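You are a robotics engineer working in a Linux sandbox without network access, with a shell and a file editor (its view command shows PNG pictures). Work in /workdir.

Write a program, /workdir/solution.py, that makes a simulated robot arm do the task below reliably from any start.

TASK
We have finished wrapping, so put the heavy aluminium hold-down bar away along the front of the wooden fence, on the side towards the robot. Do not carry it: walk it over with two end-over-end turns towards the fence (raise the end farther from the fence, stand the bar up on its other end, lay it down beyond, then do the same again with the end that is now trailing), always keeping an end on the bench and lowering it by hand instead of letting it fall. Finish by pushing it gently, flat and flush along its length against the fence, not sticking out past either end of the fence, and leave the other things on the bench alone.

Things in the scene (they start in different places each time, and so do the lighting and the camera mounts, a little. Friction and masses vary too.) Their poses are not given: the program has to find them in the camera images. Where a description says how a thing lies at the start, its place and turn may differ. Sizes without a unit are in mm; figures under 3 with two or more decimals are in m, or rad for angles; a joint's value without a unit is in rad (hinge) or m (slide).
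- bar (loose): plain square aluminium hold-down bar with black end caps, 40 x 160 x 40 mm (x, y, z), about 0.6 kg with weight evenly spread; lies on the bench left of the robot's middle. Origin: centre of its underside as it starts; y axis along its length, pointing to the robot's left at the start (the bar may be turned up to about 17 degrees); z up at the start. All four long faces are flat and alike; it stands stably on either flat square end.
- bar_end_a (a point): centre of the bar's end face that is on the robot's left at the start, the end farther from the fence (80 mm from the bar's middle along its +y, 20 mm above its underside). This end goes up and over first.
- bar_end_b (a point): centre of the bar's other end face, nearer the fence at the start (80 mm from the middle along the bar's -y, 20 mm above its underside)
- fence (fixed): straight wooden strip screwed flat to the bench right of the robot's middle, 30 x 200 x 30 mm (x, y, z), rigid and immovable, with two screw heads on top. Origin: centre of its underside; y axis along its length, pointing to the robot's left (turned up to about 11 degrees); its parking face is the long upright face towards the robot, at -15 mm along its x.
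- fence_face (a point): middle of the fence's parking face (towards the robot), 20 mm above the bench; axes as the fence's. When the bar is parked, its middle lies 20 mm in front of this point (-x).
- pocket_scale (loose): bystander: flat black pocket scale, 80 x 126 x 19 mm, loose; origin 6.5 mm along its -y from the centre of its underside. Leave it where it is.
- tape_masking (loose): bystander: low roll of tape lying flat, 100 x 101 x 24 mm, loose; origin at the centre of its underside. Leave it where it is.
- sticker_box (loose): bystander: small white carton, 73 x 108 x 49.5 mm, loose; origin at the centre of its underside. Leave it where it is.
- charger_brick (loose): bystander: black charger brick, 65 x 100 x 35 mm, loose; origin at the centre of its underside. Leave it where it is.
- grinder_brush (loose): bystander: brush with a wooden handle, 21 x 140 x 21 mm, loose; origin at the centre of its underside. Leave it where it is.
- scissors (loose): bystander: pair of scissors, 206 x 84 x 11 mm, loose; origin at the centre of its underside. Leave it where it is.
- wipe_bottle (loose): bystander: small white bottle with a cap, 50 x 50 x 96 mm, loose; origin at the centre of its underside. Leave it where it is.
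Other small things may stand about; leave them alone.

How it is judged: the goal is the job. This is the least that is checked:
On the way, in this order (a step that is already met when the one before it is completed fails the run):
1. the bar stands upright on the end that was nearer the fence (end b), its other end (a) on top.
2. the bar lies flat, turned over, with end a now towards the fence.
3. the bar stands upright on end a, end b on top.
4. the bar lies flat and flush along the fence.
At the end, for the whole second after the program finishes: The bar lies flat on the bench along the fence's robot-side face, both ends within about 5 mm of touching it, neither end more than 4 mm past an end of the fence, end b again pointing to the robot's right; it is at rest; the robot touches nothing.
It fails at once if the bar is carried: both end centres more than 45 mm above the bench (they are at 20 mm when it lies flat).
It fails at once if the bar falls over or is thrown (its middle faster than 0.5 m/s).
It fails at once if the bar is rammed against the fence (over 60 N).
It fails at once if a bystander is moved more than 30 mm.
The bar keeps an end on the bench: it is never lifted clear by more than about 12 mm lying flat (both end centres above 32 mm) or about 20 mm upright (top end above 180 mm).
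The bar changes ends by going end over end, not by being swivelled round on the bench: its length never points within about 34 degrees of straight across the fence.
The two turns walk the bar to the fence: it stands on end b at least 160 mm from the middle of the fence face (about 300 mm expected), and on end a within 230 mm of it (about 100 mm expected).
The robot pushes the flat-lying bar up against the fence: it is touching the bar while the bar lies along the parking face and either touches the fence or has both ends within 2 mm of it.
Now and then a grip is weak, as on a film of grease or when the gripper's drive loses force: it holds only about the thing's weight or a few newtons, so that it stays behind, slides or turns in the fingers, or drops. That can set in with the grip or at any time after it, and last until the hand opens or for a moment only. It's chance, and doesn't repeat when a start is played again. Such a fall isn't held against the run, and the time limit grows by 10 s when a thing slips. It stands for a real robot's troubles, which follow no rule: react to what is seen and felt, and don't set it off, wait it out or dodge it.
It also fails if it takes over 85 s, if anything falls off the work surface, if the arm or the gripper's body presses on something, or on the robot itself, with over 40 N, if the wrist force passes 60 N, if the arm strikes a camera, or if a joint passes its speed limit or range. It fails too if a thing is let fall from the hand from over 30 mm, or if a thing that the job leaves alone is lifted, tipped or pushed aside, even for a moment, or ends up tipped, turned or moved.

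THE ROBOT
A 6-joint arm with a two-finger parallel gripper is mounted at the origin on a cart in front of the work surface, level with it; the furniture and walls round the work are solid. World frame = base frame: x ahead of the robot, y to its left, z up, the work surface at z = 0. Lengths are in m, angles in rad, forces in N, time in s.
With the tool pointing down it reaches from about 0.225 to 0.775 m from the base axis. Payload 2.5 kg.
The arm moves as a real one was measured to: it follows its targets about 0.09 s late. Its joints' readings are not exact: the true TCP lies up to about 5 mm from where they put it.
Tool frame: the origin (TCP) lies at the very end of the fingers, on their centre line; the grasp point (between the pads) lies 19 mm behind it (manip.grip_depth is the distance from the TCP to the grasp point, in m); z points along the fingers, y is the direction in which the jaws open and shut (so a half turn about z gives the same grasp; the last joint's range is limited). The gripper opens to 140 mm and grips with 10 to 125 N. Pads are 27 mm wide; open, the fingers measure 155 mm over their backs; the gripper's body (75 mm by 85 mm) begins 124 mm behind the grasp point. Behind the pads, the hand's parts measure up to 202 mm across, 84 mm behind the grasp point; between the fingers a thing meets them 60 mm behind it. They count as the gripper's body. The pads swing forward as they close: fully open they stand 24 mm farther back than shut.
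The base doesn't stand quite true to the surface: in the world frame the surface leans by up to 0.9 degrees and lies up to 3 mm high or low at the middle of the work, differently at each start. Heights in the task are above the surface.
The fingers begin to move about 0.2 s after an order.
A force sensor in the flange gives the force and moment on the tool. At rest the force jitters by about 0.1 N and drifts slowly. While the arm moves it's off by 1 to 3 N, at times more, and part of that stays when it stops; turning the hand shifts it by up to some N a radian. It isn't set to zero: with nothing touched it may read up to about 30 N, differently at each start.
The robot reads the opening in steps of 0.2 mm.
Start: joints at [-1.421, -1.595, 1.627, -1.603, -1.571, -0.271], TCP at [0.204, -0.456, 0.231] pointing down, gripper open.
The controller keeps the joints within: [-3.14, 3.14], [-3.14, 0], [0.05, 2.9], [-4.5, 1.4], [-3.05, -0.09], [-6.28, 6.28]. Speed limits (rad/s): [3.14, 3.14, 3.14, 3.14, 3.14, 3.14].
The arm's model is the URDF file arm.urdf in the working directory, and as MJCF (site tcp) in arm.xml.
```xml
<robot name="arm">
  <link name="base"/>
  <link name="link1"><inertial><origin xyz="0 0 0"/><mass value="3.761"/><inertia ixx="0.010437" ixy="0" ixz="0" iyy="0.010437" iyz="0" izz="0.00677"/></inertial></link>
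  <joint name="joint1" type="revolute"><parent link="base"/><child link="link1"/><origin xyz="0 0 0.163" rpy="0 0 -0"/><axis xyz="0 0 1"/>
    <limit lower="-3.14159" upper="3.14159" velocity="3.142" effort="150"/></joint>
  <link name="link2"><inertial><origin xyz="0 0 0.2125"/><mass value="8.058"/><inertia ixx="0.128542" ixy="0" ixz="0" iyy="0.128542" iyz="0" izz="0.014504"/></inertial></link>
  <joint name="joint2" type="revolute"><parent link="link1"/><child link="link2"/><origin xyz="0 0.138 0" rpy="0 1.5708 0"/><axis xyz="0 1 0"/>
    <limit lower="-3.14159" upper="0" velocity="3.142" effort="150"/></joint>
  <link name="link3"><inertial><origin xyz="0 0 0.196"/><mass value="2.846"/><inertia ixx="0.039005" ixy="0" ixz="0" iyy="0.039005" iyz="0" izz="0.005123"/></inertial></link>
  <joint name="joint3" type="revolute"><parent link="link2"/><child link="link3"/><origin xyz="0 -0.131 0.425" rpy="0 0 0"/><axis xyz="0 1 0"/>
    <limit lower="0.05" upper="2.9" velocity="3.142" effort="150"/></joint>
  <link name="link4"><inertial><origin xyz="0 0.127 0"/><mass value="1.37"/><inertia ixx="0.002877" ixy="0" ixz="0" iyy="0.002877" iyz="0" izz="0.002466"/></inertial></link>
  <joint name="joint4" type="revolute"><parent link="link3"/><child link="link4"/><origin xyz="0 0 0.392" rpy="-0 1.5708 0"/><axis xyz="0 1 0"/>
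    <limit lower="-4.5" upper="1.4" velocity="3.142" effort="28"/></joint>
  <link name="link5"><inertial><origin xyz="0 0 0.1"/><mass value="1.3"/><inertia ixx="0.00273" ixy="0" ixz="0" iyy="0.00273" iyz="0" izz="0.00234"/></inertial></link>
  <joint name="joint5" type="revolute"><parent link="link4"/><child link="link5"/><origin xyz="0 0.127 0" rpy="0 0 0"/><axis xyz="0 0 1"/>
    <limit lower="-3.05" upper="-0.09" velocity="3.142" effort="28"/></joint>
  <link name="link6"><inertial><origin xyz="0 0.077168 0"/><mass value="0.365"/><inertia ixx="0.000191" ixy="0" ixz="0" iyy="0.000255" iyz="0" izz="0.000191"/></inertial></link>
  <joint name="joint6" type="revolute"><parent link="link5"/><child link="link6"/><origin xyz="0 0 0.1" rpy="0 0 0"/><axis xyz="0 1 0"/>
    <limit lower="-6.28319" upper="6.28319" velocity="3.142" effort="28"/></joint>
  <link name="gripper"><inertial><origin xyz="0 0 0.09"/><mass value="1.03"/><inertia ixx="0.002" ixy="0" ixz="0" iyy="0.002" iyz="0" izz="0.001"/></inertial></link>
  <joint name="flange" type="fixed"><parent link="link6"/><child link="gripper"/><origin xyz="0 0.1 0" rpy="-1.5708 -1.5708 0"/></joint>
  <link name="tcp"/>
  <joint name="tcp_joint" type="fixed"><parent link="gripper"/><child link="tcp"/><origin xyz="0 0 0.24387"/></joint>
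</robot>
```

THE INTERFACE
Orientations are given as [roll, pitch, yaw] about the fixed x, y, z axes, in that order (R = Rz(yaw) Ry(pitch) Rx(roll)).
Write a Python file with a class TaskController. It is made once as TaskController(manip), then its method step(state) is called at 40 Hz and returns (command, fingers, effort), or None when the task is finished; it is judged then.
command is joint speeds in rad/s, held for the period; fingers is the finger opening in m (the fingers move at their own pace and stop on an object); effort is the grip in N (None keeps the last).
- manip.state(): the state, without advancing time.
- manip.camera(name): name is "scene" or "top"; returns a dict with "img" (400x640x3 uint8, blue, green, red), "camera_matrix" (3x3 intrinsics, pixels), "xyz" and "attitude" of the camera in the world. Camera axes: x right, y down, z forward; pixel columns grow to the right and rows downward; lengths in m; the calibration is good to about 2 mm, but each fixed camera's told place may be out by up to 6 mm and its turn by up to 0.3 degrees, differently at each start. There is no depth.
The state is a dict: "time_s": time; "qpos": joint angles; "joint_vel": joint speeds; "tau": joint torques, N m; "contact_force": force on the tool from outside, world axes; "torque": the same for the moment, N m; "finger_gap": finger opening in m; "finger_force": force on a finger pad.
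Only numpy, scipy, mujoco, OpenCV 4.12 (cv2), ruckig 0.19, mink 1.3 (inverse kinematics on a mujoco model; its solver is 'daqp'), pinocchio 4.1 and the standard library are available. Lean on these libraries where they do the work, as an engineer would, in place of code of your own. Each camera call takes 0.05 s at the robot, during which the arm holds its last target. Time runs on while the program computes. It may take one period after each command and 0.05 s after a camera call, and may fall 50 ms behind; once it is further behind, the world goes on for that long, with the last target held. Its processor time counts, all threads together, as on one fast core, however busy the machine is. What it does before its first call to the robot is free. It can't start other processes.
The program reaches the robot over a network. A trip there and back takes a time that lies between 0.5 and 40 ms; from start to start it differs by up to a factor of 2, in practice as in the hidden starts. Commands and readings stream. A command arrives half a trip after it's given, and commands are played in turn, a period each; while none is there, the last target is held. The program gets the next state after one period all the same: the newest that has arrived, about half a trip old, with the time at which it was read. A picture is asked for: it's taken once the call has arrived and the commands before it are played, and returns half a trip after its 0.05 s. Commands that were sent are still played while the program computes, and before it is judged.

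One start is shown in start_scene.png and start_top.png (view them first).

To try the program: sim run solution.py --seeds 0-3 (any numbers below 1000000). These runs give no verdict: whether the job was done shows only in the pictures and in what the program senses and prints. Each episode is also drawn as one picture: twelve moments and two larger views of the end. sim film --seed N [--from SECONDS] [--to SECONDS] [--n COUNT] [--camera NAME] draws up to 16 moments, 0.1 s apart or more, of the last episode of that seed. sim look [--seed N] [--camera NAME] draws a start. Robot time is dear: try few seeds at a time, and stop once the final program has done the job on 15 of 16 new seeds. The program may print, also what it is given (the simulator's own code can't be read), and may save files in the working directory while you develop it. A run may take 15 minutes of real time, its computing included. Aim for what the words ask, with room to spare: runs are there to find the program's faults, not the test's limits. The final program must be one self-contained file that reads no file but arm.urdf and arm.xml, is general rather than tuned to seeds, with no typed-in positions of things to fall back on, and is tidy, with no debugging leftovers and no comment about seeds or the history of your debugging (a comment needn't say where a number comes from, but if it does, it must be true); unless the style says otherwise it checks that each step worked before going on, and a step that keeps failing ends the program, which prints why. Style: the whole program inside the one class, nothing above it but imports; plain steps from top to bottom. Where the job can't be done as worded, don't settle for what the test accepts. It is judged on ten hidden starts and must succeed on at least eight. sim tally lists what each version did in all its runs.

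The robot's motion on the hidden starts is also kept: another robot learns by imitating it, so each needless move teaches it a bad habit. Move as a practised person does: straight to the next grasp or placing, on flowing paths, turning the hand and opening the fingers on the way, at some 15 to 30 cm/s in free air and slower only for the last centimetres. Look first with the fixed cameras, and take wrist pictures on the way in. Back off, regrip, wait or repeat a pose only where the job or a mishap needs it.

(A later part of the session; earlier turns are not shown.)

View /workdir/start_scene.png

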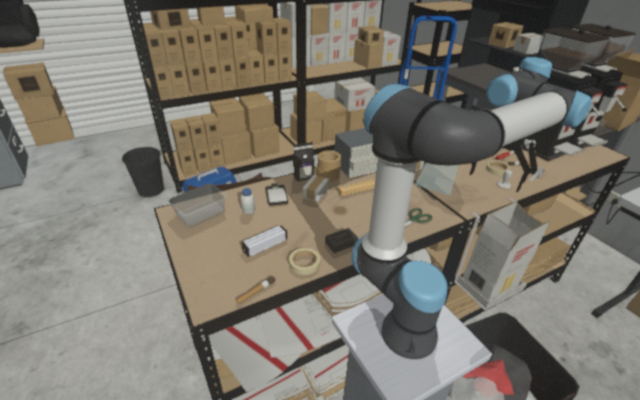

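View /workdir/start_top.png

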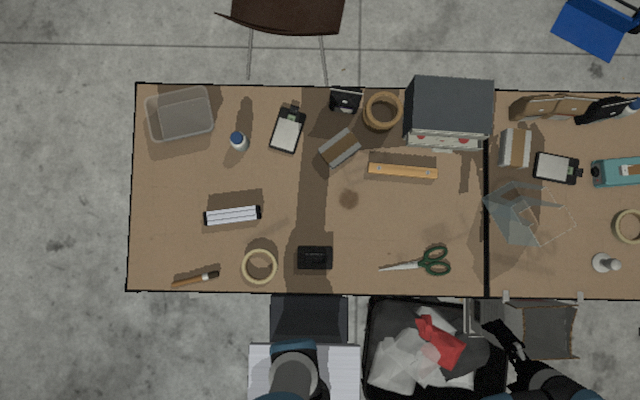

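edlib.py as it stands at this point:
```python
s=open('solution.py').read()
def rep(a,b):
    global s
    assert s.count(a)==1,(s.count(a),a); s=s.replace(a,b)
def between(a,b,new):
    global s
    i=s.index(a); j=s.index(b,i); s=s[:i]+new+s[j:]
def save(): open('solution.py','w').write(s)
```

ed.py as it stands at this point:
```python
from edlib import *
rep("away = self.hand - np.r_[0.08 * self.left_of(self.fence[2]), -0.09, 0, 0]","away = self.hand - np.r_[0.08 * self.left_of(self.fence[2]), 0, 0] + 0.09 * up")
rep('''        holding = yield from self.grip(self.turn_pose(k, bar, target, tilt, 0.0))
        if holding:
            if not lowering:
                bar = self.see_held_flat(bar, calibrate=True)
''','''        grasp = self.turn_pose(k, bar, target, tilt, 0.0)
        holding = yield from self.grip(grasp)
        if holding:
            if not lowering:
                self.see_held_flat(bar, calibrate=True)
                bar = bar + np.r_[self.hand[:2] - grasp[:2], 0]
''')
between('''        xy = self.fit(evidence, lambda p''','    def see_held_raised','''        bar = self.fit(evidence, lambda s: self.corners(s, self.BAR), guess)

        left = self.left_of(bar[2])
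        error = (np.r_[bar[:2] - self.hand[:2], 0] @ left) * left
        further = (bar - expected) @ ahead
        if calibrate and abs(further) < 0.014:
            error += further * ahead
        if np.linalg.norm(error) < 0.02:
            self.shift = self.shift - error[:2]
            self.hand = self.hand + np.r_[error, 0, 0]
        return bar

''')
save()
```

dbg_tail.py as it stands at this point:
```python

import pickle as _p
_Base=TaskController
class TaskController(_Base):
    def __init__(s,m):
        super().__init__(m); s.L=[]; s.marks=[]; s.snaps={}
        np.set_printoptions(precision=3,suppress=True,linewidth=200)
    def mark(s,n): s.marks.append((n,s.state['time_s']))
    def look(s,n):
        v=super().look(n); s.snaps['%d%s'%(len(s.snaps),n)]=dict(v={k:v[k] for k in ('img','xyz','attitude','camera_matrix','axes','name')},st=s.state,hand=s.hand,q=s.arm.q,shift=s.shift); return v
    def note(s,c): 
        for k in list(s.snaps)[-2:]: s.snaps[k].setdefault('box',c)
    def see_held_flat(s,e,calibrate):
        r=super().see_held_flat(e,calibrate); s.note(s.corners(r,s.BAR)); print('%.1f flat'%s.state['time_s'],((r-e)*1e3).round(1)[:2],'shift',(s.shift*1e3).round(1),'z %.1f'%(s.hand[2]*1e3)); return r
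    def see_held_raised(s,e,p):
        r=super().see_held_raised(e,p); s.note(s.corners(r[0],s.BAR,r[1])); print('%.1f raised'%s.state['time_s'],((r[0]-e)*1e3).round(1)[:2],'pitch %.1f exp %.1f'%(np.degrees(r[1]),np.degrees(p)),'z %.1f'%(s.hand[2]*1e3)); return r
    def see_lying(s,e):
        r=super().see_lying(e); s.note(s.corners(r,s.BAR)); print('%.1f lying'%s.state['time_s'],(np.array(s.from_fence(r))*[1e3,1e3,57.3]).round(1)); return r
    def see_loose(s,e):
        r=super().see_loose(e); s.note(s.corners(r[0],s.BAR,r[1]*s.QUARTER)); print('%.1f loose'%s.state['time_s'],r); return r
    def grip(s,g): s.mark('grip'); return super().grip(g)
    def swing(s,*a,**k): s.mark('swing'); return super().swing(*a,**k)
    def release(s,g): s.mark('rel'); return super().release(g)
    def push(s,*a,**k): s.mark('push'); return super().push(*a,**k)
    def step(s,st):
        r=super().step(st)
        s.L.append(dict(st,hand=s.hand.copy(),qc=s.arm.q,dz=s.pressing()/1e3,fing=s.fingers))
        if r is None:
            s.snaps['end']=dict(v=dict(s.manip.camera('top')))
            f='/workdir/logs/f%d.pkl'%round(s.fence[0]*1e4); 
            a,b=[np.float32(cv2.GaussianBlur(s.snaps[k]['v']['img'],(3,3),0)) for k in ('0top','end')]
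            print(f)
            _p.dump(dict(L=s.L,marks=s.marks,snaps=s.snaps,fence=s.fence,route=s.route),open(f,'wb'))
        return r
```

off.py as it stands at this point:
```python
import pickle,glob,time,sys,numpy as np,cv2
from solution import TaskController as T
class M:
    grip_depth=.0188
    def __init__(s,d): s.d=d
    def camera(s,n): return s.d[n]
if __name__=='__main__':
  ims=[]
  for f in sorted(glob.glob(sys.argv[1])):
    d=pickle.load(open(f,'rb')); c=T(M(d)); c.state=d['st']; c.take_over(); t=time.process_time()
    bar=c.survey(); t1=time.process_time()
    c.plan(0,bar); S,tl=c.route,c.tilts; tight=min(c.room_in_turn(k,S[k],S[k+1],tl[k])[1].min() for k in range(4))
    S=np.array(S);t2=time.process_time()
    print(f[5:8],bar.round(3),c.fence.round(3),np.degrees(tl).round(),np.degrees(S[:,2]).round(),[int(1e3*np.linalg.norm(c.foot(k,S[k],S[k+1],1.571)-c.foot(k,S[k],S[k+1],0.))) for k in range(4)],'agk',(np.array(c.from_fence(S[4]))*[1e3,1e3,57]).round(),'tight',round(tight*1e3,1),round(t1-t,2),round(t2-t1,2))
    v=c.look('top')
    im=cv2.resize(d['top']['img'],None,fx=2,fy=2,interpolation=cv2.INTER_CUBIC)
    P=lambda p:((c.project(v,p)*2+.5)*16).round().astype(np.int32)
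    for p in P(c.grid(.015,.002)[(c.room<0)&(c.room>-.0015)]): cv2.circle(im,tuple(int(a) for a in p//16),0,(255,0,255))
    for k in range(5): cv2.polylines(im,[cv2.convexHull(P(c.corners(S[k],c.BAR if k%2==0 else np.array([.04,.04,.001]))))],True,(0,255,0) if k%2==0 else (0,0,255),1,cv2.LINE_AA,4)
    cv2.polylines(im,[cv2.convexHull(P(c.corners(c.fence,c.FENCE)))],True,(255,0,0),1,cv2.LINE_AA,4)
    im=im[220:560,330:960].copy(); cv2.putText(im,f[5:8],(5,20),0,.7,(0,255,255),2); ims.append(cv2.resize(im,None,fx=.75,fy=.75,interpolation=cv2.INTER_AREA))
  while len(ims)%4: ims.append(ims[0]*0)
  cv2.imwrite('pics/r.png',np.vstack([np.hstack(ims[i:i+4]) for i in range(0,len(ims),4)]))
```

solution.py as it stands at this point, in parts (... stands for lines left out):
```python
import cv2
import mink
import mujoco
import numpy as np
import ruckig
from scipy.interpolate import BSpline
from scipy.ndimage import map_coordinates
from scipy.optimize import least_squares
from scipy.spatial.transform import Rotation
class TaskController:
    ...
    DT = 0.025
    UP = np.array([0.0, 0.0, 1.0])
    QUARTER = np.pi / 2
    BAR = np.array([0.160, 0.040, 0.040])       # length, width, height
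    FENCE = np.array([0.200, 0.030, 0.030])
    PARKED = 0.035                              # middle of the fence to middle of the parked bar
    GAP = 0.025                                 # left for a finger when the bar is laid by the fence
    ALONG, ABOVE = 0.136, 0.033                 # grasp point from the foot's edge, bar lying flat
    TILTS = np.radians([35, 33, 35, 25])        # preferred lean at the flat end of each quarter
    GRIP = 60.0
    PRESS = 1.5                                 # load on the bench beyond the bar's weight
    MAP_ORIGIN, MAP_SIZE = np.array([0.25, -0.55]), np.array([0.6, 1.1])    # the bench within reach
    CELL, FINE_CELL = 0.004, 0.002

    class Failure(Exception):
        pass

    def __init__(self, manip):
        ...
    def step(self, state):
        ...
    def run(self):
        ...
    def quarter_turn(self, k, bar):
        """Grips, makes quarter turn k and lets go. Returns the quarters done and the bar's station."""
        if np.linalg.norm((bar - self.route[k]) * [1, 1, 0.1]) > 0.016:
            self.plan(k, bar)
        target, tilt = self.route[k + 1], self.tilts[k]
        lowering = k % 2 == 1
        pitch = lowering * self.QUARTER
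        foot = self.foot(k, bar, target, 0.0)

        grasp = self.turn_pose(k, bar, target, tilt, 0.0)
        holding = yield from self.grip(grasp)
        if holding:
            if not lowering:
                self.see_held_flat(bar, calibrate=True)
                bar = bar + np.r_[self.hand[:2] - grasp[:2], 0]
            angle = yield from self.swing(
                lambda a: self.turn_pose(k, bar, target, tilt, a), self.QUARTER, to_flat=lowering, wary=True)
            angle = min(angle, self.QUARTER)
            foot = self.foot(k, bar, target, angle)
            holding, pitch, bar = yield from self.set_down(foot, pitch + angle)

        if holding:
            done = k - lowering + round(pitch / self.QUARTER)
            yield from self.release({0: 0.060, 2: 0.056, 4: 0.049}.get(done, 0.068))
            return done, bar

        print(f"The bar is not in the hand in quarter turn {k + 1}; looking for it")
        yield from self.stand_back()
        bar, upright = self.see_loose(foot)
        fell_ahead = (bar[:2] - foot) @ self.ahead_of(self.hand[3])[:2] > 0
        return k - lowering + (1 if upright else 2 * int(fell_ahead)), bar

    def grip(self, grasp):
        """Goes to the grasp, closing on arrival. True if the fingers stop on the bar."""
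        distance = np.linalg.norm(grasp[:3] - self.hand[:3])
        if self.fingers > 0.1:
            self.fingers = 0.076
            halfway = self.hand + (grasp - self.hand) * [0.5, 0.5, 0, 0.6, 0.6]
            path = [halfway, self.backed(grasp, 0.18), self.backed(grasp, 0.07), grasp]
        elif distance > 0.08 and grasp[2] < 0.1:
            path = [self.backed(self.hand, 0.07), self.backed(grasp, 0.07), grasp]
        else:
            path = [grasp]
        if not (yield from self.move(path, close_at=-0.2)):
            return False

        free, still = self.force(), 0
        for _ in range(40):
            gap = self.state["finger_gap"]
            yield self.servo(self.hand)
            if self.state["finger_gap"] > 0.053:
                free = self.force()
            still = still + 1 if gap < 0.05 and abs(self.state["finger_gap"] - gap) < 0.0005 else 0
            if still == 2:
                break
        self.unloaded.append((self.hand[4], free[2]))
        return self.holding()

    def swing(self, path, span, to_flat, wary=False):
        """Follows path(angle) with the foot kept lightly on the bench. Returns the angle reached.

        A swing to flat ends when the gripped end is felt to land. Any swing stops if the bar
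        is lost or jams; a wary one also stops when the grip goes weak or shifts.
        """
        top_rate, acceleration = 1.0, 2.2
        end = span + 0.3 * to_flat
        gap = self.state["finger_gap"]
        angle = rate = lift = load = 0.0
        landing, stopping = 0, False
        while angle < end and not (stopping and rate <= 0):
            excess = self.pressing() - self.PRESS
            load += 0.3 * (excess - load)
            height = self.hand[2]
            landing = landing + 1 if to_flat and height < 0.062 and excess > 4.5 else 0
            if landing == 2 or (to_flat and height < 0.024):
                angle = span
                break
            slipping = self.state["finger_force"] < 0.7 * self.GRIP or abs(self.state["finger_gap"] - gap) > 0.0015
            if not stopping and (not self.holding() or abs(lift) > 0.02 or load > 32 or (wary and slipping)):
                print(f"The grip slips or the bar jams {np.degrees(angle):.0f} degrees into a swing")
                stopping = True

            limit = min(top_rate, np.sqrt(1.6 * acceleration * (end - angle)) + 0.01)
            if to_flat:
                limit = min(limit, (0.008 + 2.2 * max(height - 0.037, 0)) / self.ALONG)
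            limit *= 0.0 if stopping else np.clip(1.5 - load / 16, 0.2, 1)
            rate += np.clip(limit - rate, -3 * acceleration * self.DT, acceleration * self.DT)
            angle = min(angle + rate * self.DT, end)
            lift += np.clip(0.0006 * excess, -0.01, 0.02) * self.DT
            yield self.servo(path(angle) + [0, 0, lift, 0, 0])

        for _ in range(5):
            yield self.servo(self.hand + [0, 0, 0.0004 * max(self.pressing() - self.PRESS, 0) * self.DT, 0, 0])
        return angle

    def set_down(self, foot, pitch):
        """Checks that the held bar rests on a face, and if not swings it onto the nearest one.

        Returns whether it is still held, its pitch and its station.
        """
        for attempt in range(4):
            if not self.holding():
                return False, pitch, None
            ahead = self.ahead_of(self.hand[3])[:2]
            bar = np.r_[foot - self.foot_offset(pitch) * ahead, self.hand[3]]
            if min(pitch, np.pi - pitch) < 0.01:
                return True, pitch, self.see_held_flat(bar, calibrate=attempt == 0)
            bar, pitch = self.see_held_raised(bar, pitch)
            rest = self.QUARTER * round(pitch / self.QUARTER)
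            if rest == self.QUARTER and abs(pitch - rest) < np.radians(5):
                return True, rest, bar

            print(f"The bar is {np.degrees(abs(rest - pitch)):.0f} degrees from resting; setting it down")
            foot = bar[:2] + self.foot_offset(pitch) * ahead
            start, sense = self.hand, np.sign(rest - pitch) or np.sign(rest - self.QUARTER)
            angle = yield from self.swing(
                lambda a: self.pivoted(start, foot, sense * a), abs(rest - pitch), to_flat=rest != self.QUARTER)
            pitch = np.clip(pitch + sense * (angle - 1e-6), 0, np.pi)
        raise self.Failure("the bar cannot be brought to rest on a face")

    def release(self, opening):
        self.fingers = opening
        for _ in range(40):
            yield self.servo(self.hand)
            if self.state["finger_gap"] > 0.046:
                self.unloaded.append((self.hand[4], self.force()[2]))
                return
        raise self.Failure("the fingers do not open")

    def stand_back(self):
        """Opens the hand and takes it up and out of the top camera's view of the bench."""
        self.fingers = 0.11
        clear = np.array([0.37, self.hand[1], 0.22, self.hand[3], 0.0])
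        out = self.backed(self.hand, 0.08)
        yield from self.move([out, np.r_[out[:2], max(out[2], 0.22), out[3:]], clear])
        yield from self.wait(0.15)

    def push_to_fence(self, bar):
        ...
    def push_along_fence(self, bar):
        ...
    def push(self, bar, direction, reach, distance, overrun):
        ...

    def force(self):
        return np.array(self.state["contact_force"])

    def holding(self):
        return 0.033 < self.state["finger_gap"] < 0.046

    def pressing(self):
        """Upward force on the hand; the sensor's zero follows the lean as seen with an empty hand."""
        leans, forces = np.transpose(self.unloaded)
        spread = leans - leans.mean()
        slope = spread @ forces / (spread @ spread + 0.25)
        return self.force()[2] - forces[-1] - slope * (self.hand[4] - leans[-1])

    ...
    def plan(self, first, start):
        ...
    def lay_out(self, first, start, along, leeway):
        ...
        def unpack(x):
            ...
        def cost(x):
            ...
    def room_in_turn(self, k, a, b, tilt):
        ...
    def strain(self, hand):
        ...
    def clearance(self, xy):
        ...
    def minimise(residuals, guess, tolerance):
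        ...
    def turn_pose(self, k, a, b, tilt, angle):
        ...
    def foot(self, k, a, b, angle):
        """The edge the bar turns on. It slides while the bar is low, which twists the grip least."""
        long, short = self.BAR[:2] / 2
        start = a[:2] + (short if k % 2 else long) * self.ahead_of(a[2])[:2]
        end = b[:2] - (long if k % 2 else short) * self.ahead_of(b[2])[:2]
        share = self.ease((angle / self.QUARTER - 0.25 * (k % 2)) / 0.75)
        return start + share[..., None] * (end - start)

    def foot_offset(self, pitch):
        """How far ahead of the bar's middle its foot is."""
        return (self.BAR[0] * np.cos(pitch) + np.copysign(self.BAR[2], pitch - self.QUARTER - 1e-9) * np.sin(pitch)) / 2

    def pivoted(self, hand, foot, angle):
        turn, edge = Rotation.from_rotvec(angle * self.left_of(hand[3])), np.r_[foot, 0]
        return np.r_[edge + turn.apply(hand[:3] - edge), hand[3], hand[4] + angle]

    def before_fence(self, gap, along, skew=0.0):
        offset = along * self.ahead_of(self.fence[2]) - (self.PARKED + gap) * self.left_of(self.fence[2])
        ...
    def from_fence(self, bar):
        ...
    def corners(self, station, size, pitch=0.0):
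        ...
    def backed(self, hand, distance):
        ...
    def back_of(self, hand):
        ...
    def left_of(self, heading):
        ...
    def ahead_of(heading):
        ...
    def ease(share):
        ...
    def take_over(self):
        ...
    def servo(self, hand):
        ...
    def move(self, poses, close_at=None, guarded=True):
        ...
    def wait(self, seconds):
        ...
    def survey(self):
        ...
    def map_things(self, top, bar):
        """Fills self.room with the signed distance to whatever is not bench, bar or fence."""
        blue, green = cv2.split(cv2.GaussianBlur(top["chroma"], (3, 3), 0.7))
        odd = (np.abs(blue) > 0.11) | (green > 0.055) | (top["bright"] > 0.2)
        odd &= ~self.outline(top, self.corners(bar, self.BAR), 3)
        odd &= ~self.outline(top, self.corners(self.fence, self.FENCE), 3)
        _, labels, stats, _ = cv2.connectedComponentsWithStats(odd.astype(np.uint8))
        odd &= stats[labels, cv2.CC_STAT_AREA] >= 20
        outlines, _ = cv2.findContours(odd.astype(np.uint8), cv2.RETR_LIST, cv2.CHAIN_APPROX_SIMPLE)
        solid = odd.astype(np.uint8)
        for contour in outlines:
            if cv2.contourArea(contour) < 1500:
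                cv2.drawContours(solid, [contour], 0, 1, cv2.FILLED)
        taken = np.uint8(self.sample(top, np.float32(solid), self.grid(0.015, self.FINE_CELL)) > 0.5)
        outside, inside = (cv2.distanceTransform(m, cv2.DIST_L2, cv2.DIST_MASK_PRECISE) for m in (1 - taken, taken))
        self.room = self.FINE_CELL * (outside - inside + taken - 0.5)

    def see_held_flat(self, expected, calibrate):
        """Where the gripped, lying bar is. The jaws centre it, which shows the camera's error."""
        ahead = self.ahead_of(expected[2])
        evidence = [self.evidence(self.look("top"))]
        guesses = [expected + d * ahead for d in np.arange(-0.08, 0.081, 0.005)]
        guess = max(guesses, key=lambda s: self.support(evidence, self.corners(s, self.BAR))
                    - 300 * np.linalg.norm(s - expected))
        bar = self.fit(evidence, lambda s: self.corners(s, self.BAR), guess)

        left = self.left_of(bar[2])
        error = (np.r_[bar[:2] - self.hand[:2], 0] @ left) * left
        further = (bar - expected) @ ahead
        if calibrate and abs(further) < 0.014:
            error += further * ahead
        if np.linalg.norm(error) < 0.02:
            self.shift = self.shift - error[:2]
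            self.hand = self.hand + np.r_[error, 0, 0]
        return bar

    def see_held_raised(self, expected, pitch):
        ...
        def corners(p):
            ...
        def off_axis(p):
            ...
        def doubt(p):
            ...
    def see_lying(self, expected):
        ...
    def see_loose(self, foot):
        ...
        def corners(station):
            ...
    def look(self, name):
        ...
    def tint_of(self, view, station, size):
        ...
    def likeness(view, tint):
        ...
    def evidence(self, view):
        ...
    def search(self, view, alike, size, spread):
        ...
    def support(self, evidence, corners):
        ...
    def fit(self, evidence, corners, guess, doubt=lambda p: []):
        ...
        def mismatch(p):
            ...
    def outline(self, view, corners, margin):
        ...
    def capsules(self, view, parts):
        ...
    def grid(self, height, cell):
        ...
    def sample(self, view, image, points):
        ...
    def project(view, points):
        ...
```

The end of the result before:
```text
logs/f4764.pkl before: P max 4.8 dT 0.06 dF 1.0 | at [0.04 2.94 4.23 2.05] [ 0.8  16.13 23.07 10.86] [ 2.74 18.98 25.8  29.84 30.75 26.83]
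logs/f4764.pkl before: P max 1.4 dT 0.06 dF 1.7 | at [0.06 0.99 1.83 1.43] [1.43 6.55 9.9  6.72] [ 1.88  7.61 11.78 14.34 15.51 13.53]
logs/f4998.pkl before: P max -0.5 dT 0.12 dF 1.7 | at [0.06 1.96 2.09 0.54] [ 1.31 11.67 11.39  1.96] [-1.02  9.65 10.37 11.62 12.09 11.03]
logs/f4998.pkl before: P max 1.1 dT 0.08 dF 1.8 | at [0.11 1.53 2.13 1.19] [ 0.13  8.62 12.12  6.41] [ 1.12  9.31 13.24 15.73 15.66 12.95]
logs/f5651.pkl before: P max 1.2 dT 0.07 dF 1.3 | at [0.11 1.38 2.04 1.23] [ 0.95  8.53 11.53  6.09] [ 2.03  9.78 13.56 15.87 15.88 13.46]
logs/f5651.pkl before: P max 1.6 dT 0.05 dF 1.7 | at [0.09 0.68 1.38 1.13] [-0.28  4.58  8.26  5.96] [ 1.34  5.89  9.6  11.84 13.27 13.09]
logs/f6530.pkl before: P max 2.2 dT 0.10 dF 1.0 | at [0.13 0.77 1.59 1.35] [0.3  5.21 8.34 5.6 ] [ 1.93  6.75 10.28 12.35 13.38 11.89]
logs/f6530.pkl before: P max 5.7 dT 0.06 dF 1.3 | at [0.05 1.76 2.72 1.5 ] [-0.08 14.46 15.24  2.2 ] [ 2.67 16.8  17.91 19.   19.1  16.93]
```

```bash
cd /workdir; cat > ed.py <<'E'
from edlib import *
rep("GRIP = 60.0","GRIP = 80.0")
rep("PRESS = 1.5 ","PRESS = 3.0 ")
between("        grasp = self.turn_pose(k, bar, target, tilt, 0.0)","        if holding:\n            done","""        grasp = self.turn_pose(k, bar, target, tilt, 0.0)
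        holding = yield from self.grip(grasp)
        if holding:
            if not lowering:
                self.see_held_flat(bar)
                bar = bar + np.r_[self.hand[:2] - grasp[:2], 0]
            angle = yield from self.swing(
                lambda a: self.turn_pose(k, bar, target, tilt, a), self.QUARTER, to_flat=lowering, wary=True)
            foot = self.foot(k, bar, target, angle)
            holding, pitch, bar = yield from self.set_down(foot, pitch + angle, past_upright=lowering)

""")
rep('''        distance = np.linalg.norm(grasp[:3] - self.hand[:3])
        if self.fingers > 0.1:''','''        if self.hand[2] > 0.2:''')
rep("elif distance > 0.08 and grasp[2] < 0.1:","elif np.linalg.norm(grasp[:3] - self.hand[:3]) > 0.08 and grasp[2] < 0.1:")
between("        top_rate, acceleration = 1.0, 2.2","    def release(","""        top_rate, acceleration = 1.0, 2.2
        end = span + 0.3 * to_flat
        gap = self.state["finger_gap"]
        angle = rate = lift = load = 0.0
        recent, stopping = [self.state] * 2, False
        while angle < end and not (stopping and rate <= 0):
            excess = self.pressing() - self.PRESS
            load += 0.3 * (excess - load)
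            height = self.hand[2]
            if to_flat and (height < 0.022 or height < 0.075 and self.landed(recent[0])):
                angle = span
                break
            recent = [recent[1], self.state]
            slipping = self.state["finger_force"] < 0.7 * self.GRIP or abs(self.state["finger_gap"] - gap) > 0.0015
            if not stopping and (not self.holding() or abs(lift) > 0.02 or load > 30 or (wary and slipping)):
                print(f"The grip slips or the bar jams {np.degrees(angle):.0f} degrees into a swing")
                stopping = True

            limit = min(top_rate, np.sqrt(1.6 * acceleration * (end - angle)) + 0.01)
            if to_flat:
                limit = min(limit, (0.009 + 2.1 * max(height - 0.038, 0)) / self.ALONG)
            limit *= 0.0 if stopping else np.clip(1.5 - load / 16, 0.2, 1)
            rate += np.clip(limit - rate, -3 * acceleration * self.DT, acceleration * self.DT)
            angle = min(angle + rate * self.DT, end)
            # The hand gives way to a load, and comes down faster when the foot is going light.
            lift += np.clip(0.0006 * excess + 0.001 * min(excess + 4, 0), -0.012, 0.02) * self.DT
            yield self.servo(path(angle) + [0, 0, lift, 0, 0])

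        for _ in range(5):
            yield self.servo(self.hand + [0, 0, 0.0005 * max(self.pressing() - self.PRESS, 0) * self.DT, 0, 0])
        return min(angle, span)

    def set_down(self, foot, pitch, past_upright):
        \"\"\"Checks that the held bar rests on a face, and if not swings it onto the nearest one.

        Returns whether it is still held, its pitch and its station.
        \"\"\"
        ahead = self.ahead_of(self.hand[3])[:2]
        for attempt in range(4):
            if not self.holding():
                return False, pitch, None
            bar = np.r_[foot - self.foot_offset(pitch, past_upright) * ahead, self.hand[3]]
            if min(pitch, np.pi - pitch) < 0.01 and (self.hand[2] < 0.05 or attempt > 0):
                return True, pitch, self.see_held_flat(bar)
            bar, pitch = self.see_held_raised(bar, pitch)
            rest = self.QUARTER * round(pitch / self.QUARTER)
            if not self.holding():
                return False, pitch, None
            if rest == self.QUARTER and abs(pitch - rest) < np.radians(5):
                return True, rest, bar

            print(f"The bar is {np.degrees(abs(rest - pitch)):.0f} degrees from resting; setting it down")
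            past_upright = pitch > self.QUARTER
            foot = bar[:2] + self.foot_offset(pitch, past_upright) * ahead
            start, to_flat = self.hand, rest != self.QUARTER
            sense = 1 if past_upright == to_flat else -1
            angle = yield from self.swing(lambda a: self.pivoted(start, foot, sense * a), abs(rest - pitch), to_flat)
            pitch += sense * angle
        raise self.Failure("the bar cannot be brought to rest on a face")

""")
rep('''            rest = self.QUARTER * round(pitch / self.QUARTER)
            if not self.holding():
                return False, pitch, None
''','''            rest = self.QUARTER * round(pitch / self.QUARTER)
''')
rep("self.fingers = 0.11","self.fingers = 0.06")
rep('''max(out[2], 0.22), out[3:]], clear])''','''max(out[2], 0.22), out[3:]], clear], guarded=False)''')
rep('''    def pressing(self):''','''    def landed(self, earlier):
        """Whether force and moment have jumped since an earlier state, as they do on touching down."""
        push_up = self.force()[2] - earlier["contact_force"][2]
        twist = np.linalg.norm(np.subtract(self.state["torque"], earlier["torque"]))
        return push_up > 2.5 and twist > 0.4 or self.pressing() > 18

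    def pressing(self):''')
between("    def foot_offset(","    def pivoted",'''    def foot_offset(self, pitch, past_upright):
        """How far ahead of the bar's middle its foot is."""
        return (self.BAR[0] * np.cos(pitch) + (1 if past_upright else -1) * self.BAR[2] * np.sin(pitch)) / 2

''')
rep("def see_held_flat(self, expected, calibrate):","def see_held_flat(self, expected):")
rep("if calibrate and abs(further) < 0.014:","if abs(further) < 0.014:")
rep('''        odd &= stats[labels, cv2.CC_STAT_AREA] >= 20
''','''        odd &= stats[labels, cv2.CC_STAT_AREA] >= 20
        # The bottle, known by its blue cap, is tall enough to meet the wider part of the hand.
        cap = cv2.erode(np.uint8((blue > 0.6) & (top["bright"] > -1.0)), np.ones((3, 3), np.uint8)) > 0
        bottle = np.uint8(odd & np.isin(labels, labels[cap]) & (stats[labels, cv2.CC_STAT_AREA] < 1000))
        odd |= cv2.dilate(bottle, cv2.getStructuringElement(cv2.MORPH_ELLIPSE, (15, 15))) > 0
''')
save()
E
python ed.py; sed -i 's/def see_held_flat(s,e,calibrate)/def see_held_flat(s,e)/; s/see_held_flat(e,calibrate)/see_held_flat(e)/' dbg_tail.py
sed -i 's/im=im\[220:560,330:960\]/im=im[180:520,330:960]/' off.py
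OMP_NUM_THREADS=1 python off.py 'data/c[123][12347].pkl' | cut -c1-200
python - <<'E'
from off import *
d=pickle.load(open('data/c00.pkl','rb')); c=T(M(d)); c.state=d['st']; c.take_over(); bar=c.survey(); c.plan(0,bar); R=c.route.copy()
for k in (1,2,3): c.plan(k,R[k]+[.01,.03,.05]); print(c.route.round(3).tolist())
E
cat > inj_tail.py <<'E'

_Dbg=TaskController
class TaskController(_Dbg):
    # (swing number, height in m, mode)
    FAULTS=%s
    def __init__(s,m):
        super().__init__(m); s.n=-1; s.mode=None; s.todo=list(s.FAULTS); s.inswing=False
    def swing(s,*a,**k):
        s.n+=k.get('wary',False); s.z0=s.hand[2]; s.inswing=True; s.g0=s.state['finger_gap']
        r=yield from super().swing(*a,**k); s.inswing=False
        return r
    def step(s,st):
        if s.mode=='unfelt' and st['finger_gap']>.033 and st['finger_gap']<.042: st=dict(st,finger_force=80.,finger_gap=s.g0)
        r=super().step(st)
        if r is None: return r
        if s.todo and s.inswing and s.n==s.todo[0][0] and abs(s.hand[2]-s.z0)>=s.todo[0][1]:
            s.mode=s.todo.pop(0)[2]; s.t0=st['time_s']; print('%%.1f INJECT'%%s.t0,s.mode)
        if r[1]>0: s.mode=None
        if s.mode=='drop': return (r[0],.043 if st['time_s']<s.t0+.3 else 0.,r[2])
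        if s.mode in('felt','unfelt'): return (r[0],.0397,10.)
        return r
E
mk(){ (cat solution.py dbg_tail.py; python -c "import sys;print(open('inj_tail.py').read()%sys.argv[1])" "$2") > $1; }
mk injA.py "[(0,.005,'felt'),(1,.07,'felt'),(2,.02,'felt'),(3,.005,'drop'),(5,.045,'drop')]"
mk injB.py "[(0,.03,'unfelt'),(1,.0,'unfelt'),(2,.06,'unfelt'),(3,.0,'unfelt')]"
rm logs/*; sim run injA.py --seeds 1 & sim run injB.py --seeds 7; wait
```

View /workdir/pics/r.png

```text
c11 [ 0.512  0.147 -1.856] [ 0.606 -0.259 -1.717] [35. 33. 35. 27.] [-106.  -93.  -83.  -87.  -95.] [9, 9, 9, 9] agk [ 0. 30.  4.] tight 16.7 0.38 0.13
c12 [ 0.484  0.265 -1.352] [ 0.565 -0.163 -1.482] [35. 33. 35. 25.] [-77. -84. -89. -88. -86.] [9, 9, 9, 8] agk [-0. 26. -1.] tight 17.1 0.26 0.1
c13 [ 0.545  0.29  -1.768] [ 0.615 -0.13  -1.728] [35. 33. 35. 25.] [-101.  -93.  -87.  -91.  -96.] [7, 7, 7, 7] agk [-0. 29.  3.] tight 16.9 0.27 0.12
c14 [ 0.455  0.256 -1.839] [ 0.5   -0.169 -1.633] [35. 33. 35. 25.] [-105.  -92.  -86.  -98. -100.] [23, 16, 6, 38] agk [-1. 15. -7.] tight 5.0 0.29 1.81
c17 [ 0.508  0.267 -1.819] [ 0.572 -0.265 -1.54 ] [35. 33. 35. 26.] [-104.  -94.  -87.  -88.  -88.] [33, 33, 33, 33] agk [-1. 27.  0.] tight 18.0 0.34 0.18
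c21 [ 0.544  0.288 -1.821] [ 0.656 -0.285 -1.726] [35. 33. 35. 26.] [-104.  -93.  -86.  -88.  -94.] [43, 43, 43, 43] agk [-2. 35.  5.] tight 19.2 0.34 0.22
c22 [ 0.461  0.254 -1.807] [ 0.573 -0.206 -1.684] [35. 33. 35. 26.] [-104.  -91.  -83.  -86.  -93.] [19, 17, 17, 17] agk [-1. 31.  4.] tight 17.4 0.3 0.19
c23 [ 0.627  0.208 -1.485] [ 0.664 -0.263 -1.437] [35. 33. 35. 27.] [-85. -85. -92. -89. -84.] [30, 20, 20, 19] agk [-1. 25. -2.] tight 1.8 0.33 0.89
c24 [ 0.547  0.161 -1.565] [ 0.6   -0.139 -1.736] [35. 33. 35. 25.] [-90. -90. -91. -95. -99.] [27, 27, 27, 27] agk [ 1. 26.  0.] tight 16.7 0.34 0.16
c27 [ 0.512  0.246 -1.672] [ 0.553 -0.296 -1.688] [35. 33. 35. 26.] [-96. -92. -90. -93. -96.] [33, 33, 33, 33] agk [-1. 28.  1.] tight 17.4 0.36 0.17
c31 [ 0.559  0.049 -1.591] [ 0.56  -0.278 -1.701] [35. 33. 35. 25.] [ -91.  -98. -103. -101.  -98.] [19, 19, 18, 18] agk [ 1. 26. -1.] tight 14.2 0.44 0.27
c32 [ 0.607  0.299 -1.679] [ 0.665 -0.158 -1.502] [35. 33. 35. 25.] [-96. -93. -91. -88. -87.] [15, 15, 15, 15] agk [-1. 27. -1.] tight 15.7 0.46 0.22
c33 [ 0.462  0.317 -1.72 ] [ 0.648 -0.18  -1.553] [35. 33. 35. 27.] [-99. -85. -76. -78. -84.] [31, 31, 31, 31] agk [-1. 33.  5.] tight 18.4 0.39 0.19
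c34 [ 0.456  0.235 -1.481] [ 0.495 -0.121 -1.411] [35. 33. 35. 25.] [ -85.  -93. -101.  -91.  -83.] [11, 11, 4, 3] agk [ 0. 26. -3.] tight 9.6 0.48 0.41
[[0.585, 0.12, -1.462], [0.585, 0.12, -1.462], [0.568, 0.013, -1.687], [0.547, -0.094, -1.681], [0.537, -0.203, -1.633]]
[[0.571, 0.023, -1.628], [0.571, 0.023, -1.628], [0.571, 0.023, -1.628], [0.549, -0.089, -1.669], [0.537, -0.203, -1.635]]
[[0.554, -0.075, -1.615], [0.554, -0.075, -1.615], [0.554, -0.075, -1.615], [0.554, -0.075, -1.615], [0.538, -0.202, -1.635]]
seed 7: ran (27.22 s, 0.29 s of it while the program computed)
  peaks (forces smoothed over 0.04 s; joint_speed as a share of its limit): {'wrist_N': 17.26, 'joint_speed': 0.54}
  printed:
    4.7 flat [1.5 1.7] shift [-2.3 -1.5] z 33.0
    5.2 INJECT unfelt
    7.0 raised [0. 0.] pitch 88.5 exp 90.0 z 138.6
    9.4 INJECT unfelt
    11.6 flat [-2.1 -3.9] shift [0.  2.4] z 46.9
    13.5 flat [0.4 1.7] shift [-0.8  0.6] z 33.0
    14.3 INJECT unfelt
    15.7 raised [0. 0.] pitch 90.4 exp 90.0 z 134.5
    18.1 INJECT unfelt
    21.1 flat [-0.9  2.1] shift [ 0.2 -1.5] z 32.0
    25.7 lying [-5.7  0.3  0.2]
    Parked: widest gap 0.5 mm, -5.7 mm off the fence's middle
    /workdir/logs/f6589.pkl
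seed 7 drawn, picture: /workdir/pics/film_48_7.png
1 run
seed 1: ran (33.93 s, 0.28 s of it while the program computed)
  peaks (forces smoothed over 0.04 s; joint_speed as a share of its limit): {'wrist_N': 22.49, 'joint_speed': 0.53}
  printed:
    4.3 flat [-1.5 -1.2] shift [2.1 1.4] z 33.0
    4.5 INJECT felt
    The grip slips or the bar jams 9 degrees into a swing
    5.0 raised [0. 0.] pitch 11.0 exp 11.8 z 59.2
    The bar is 11 degrees from resting; setting it down
    6.5 flat [-0.4 -0.9] shift [2.2 2.3] z 32.7
    7.4 flat [-0.2 -0.2] shift [2.2 2.4] z 33.0
    The grip slips or the bar jams 2 degrees into a swing
    7.8 raised [0. 0.] pitch 1.0 exp 1.9 z 37.0
    The bar is 1 degrees from resting; setting it down
    9.7 flat [-1.  -0.4] shift [2.3 2.5] z 22.2
    10.7 flat [-0.1 -0.5] shift [2.1 2.9] z 33.0
    13.1 raised [0. 0.] pitch 88.1 exp 90.0 z 144.6
    18.0 flat [-3.8  8.6] shift [ 5.9 -5.6] z 43.0
    20.0 flat [0.2 0.6] shift [ 5.  -6.2] z 33.0
    22.2 raised [0. 0.] pitch 89.4 exp 90.0 z 135.8
    27.8 flat [-2.2  0.9] shift [ 7.4 -7.1] z 34.2
    32.5 lying [-2.1  0.1  0. ]
    Parked: widest gap 0.1 mm, -2.1 mm off the fence's middle
    /workdir/logs/f5971.pkl
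seed 1 drawn, picture: /workdir/pics/film_47_1.png
1 run
```

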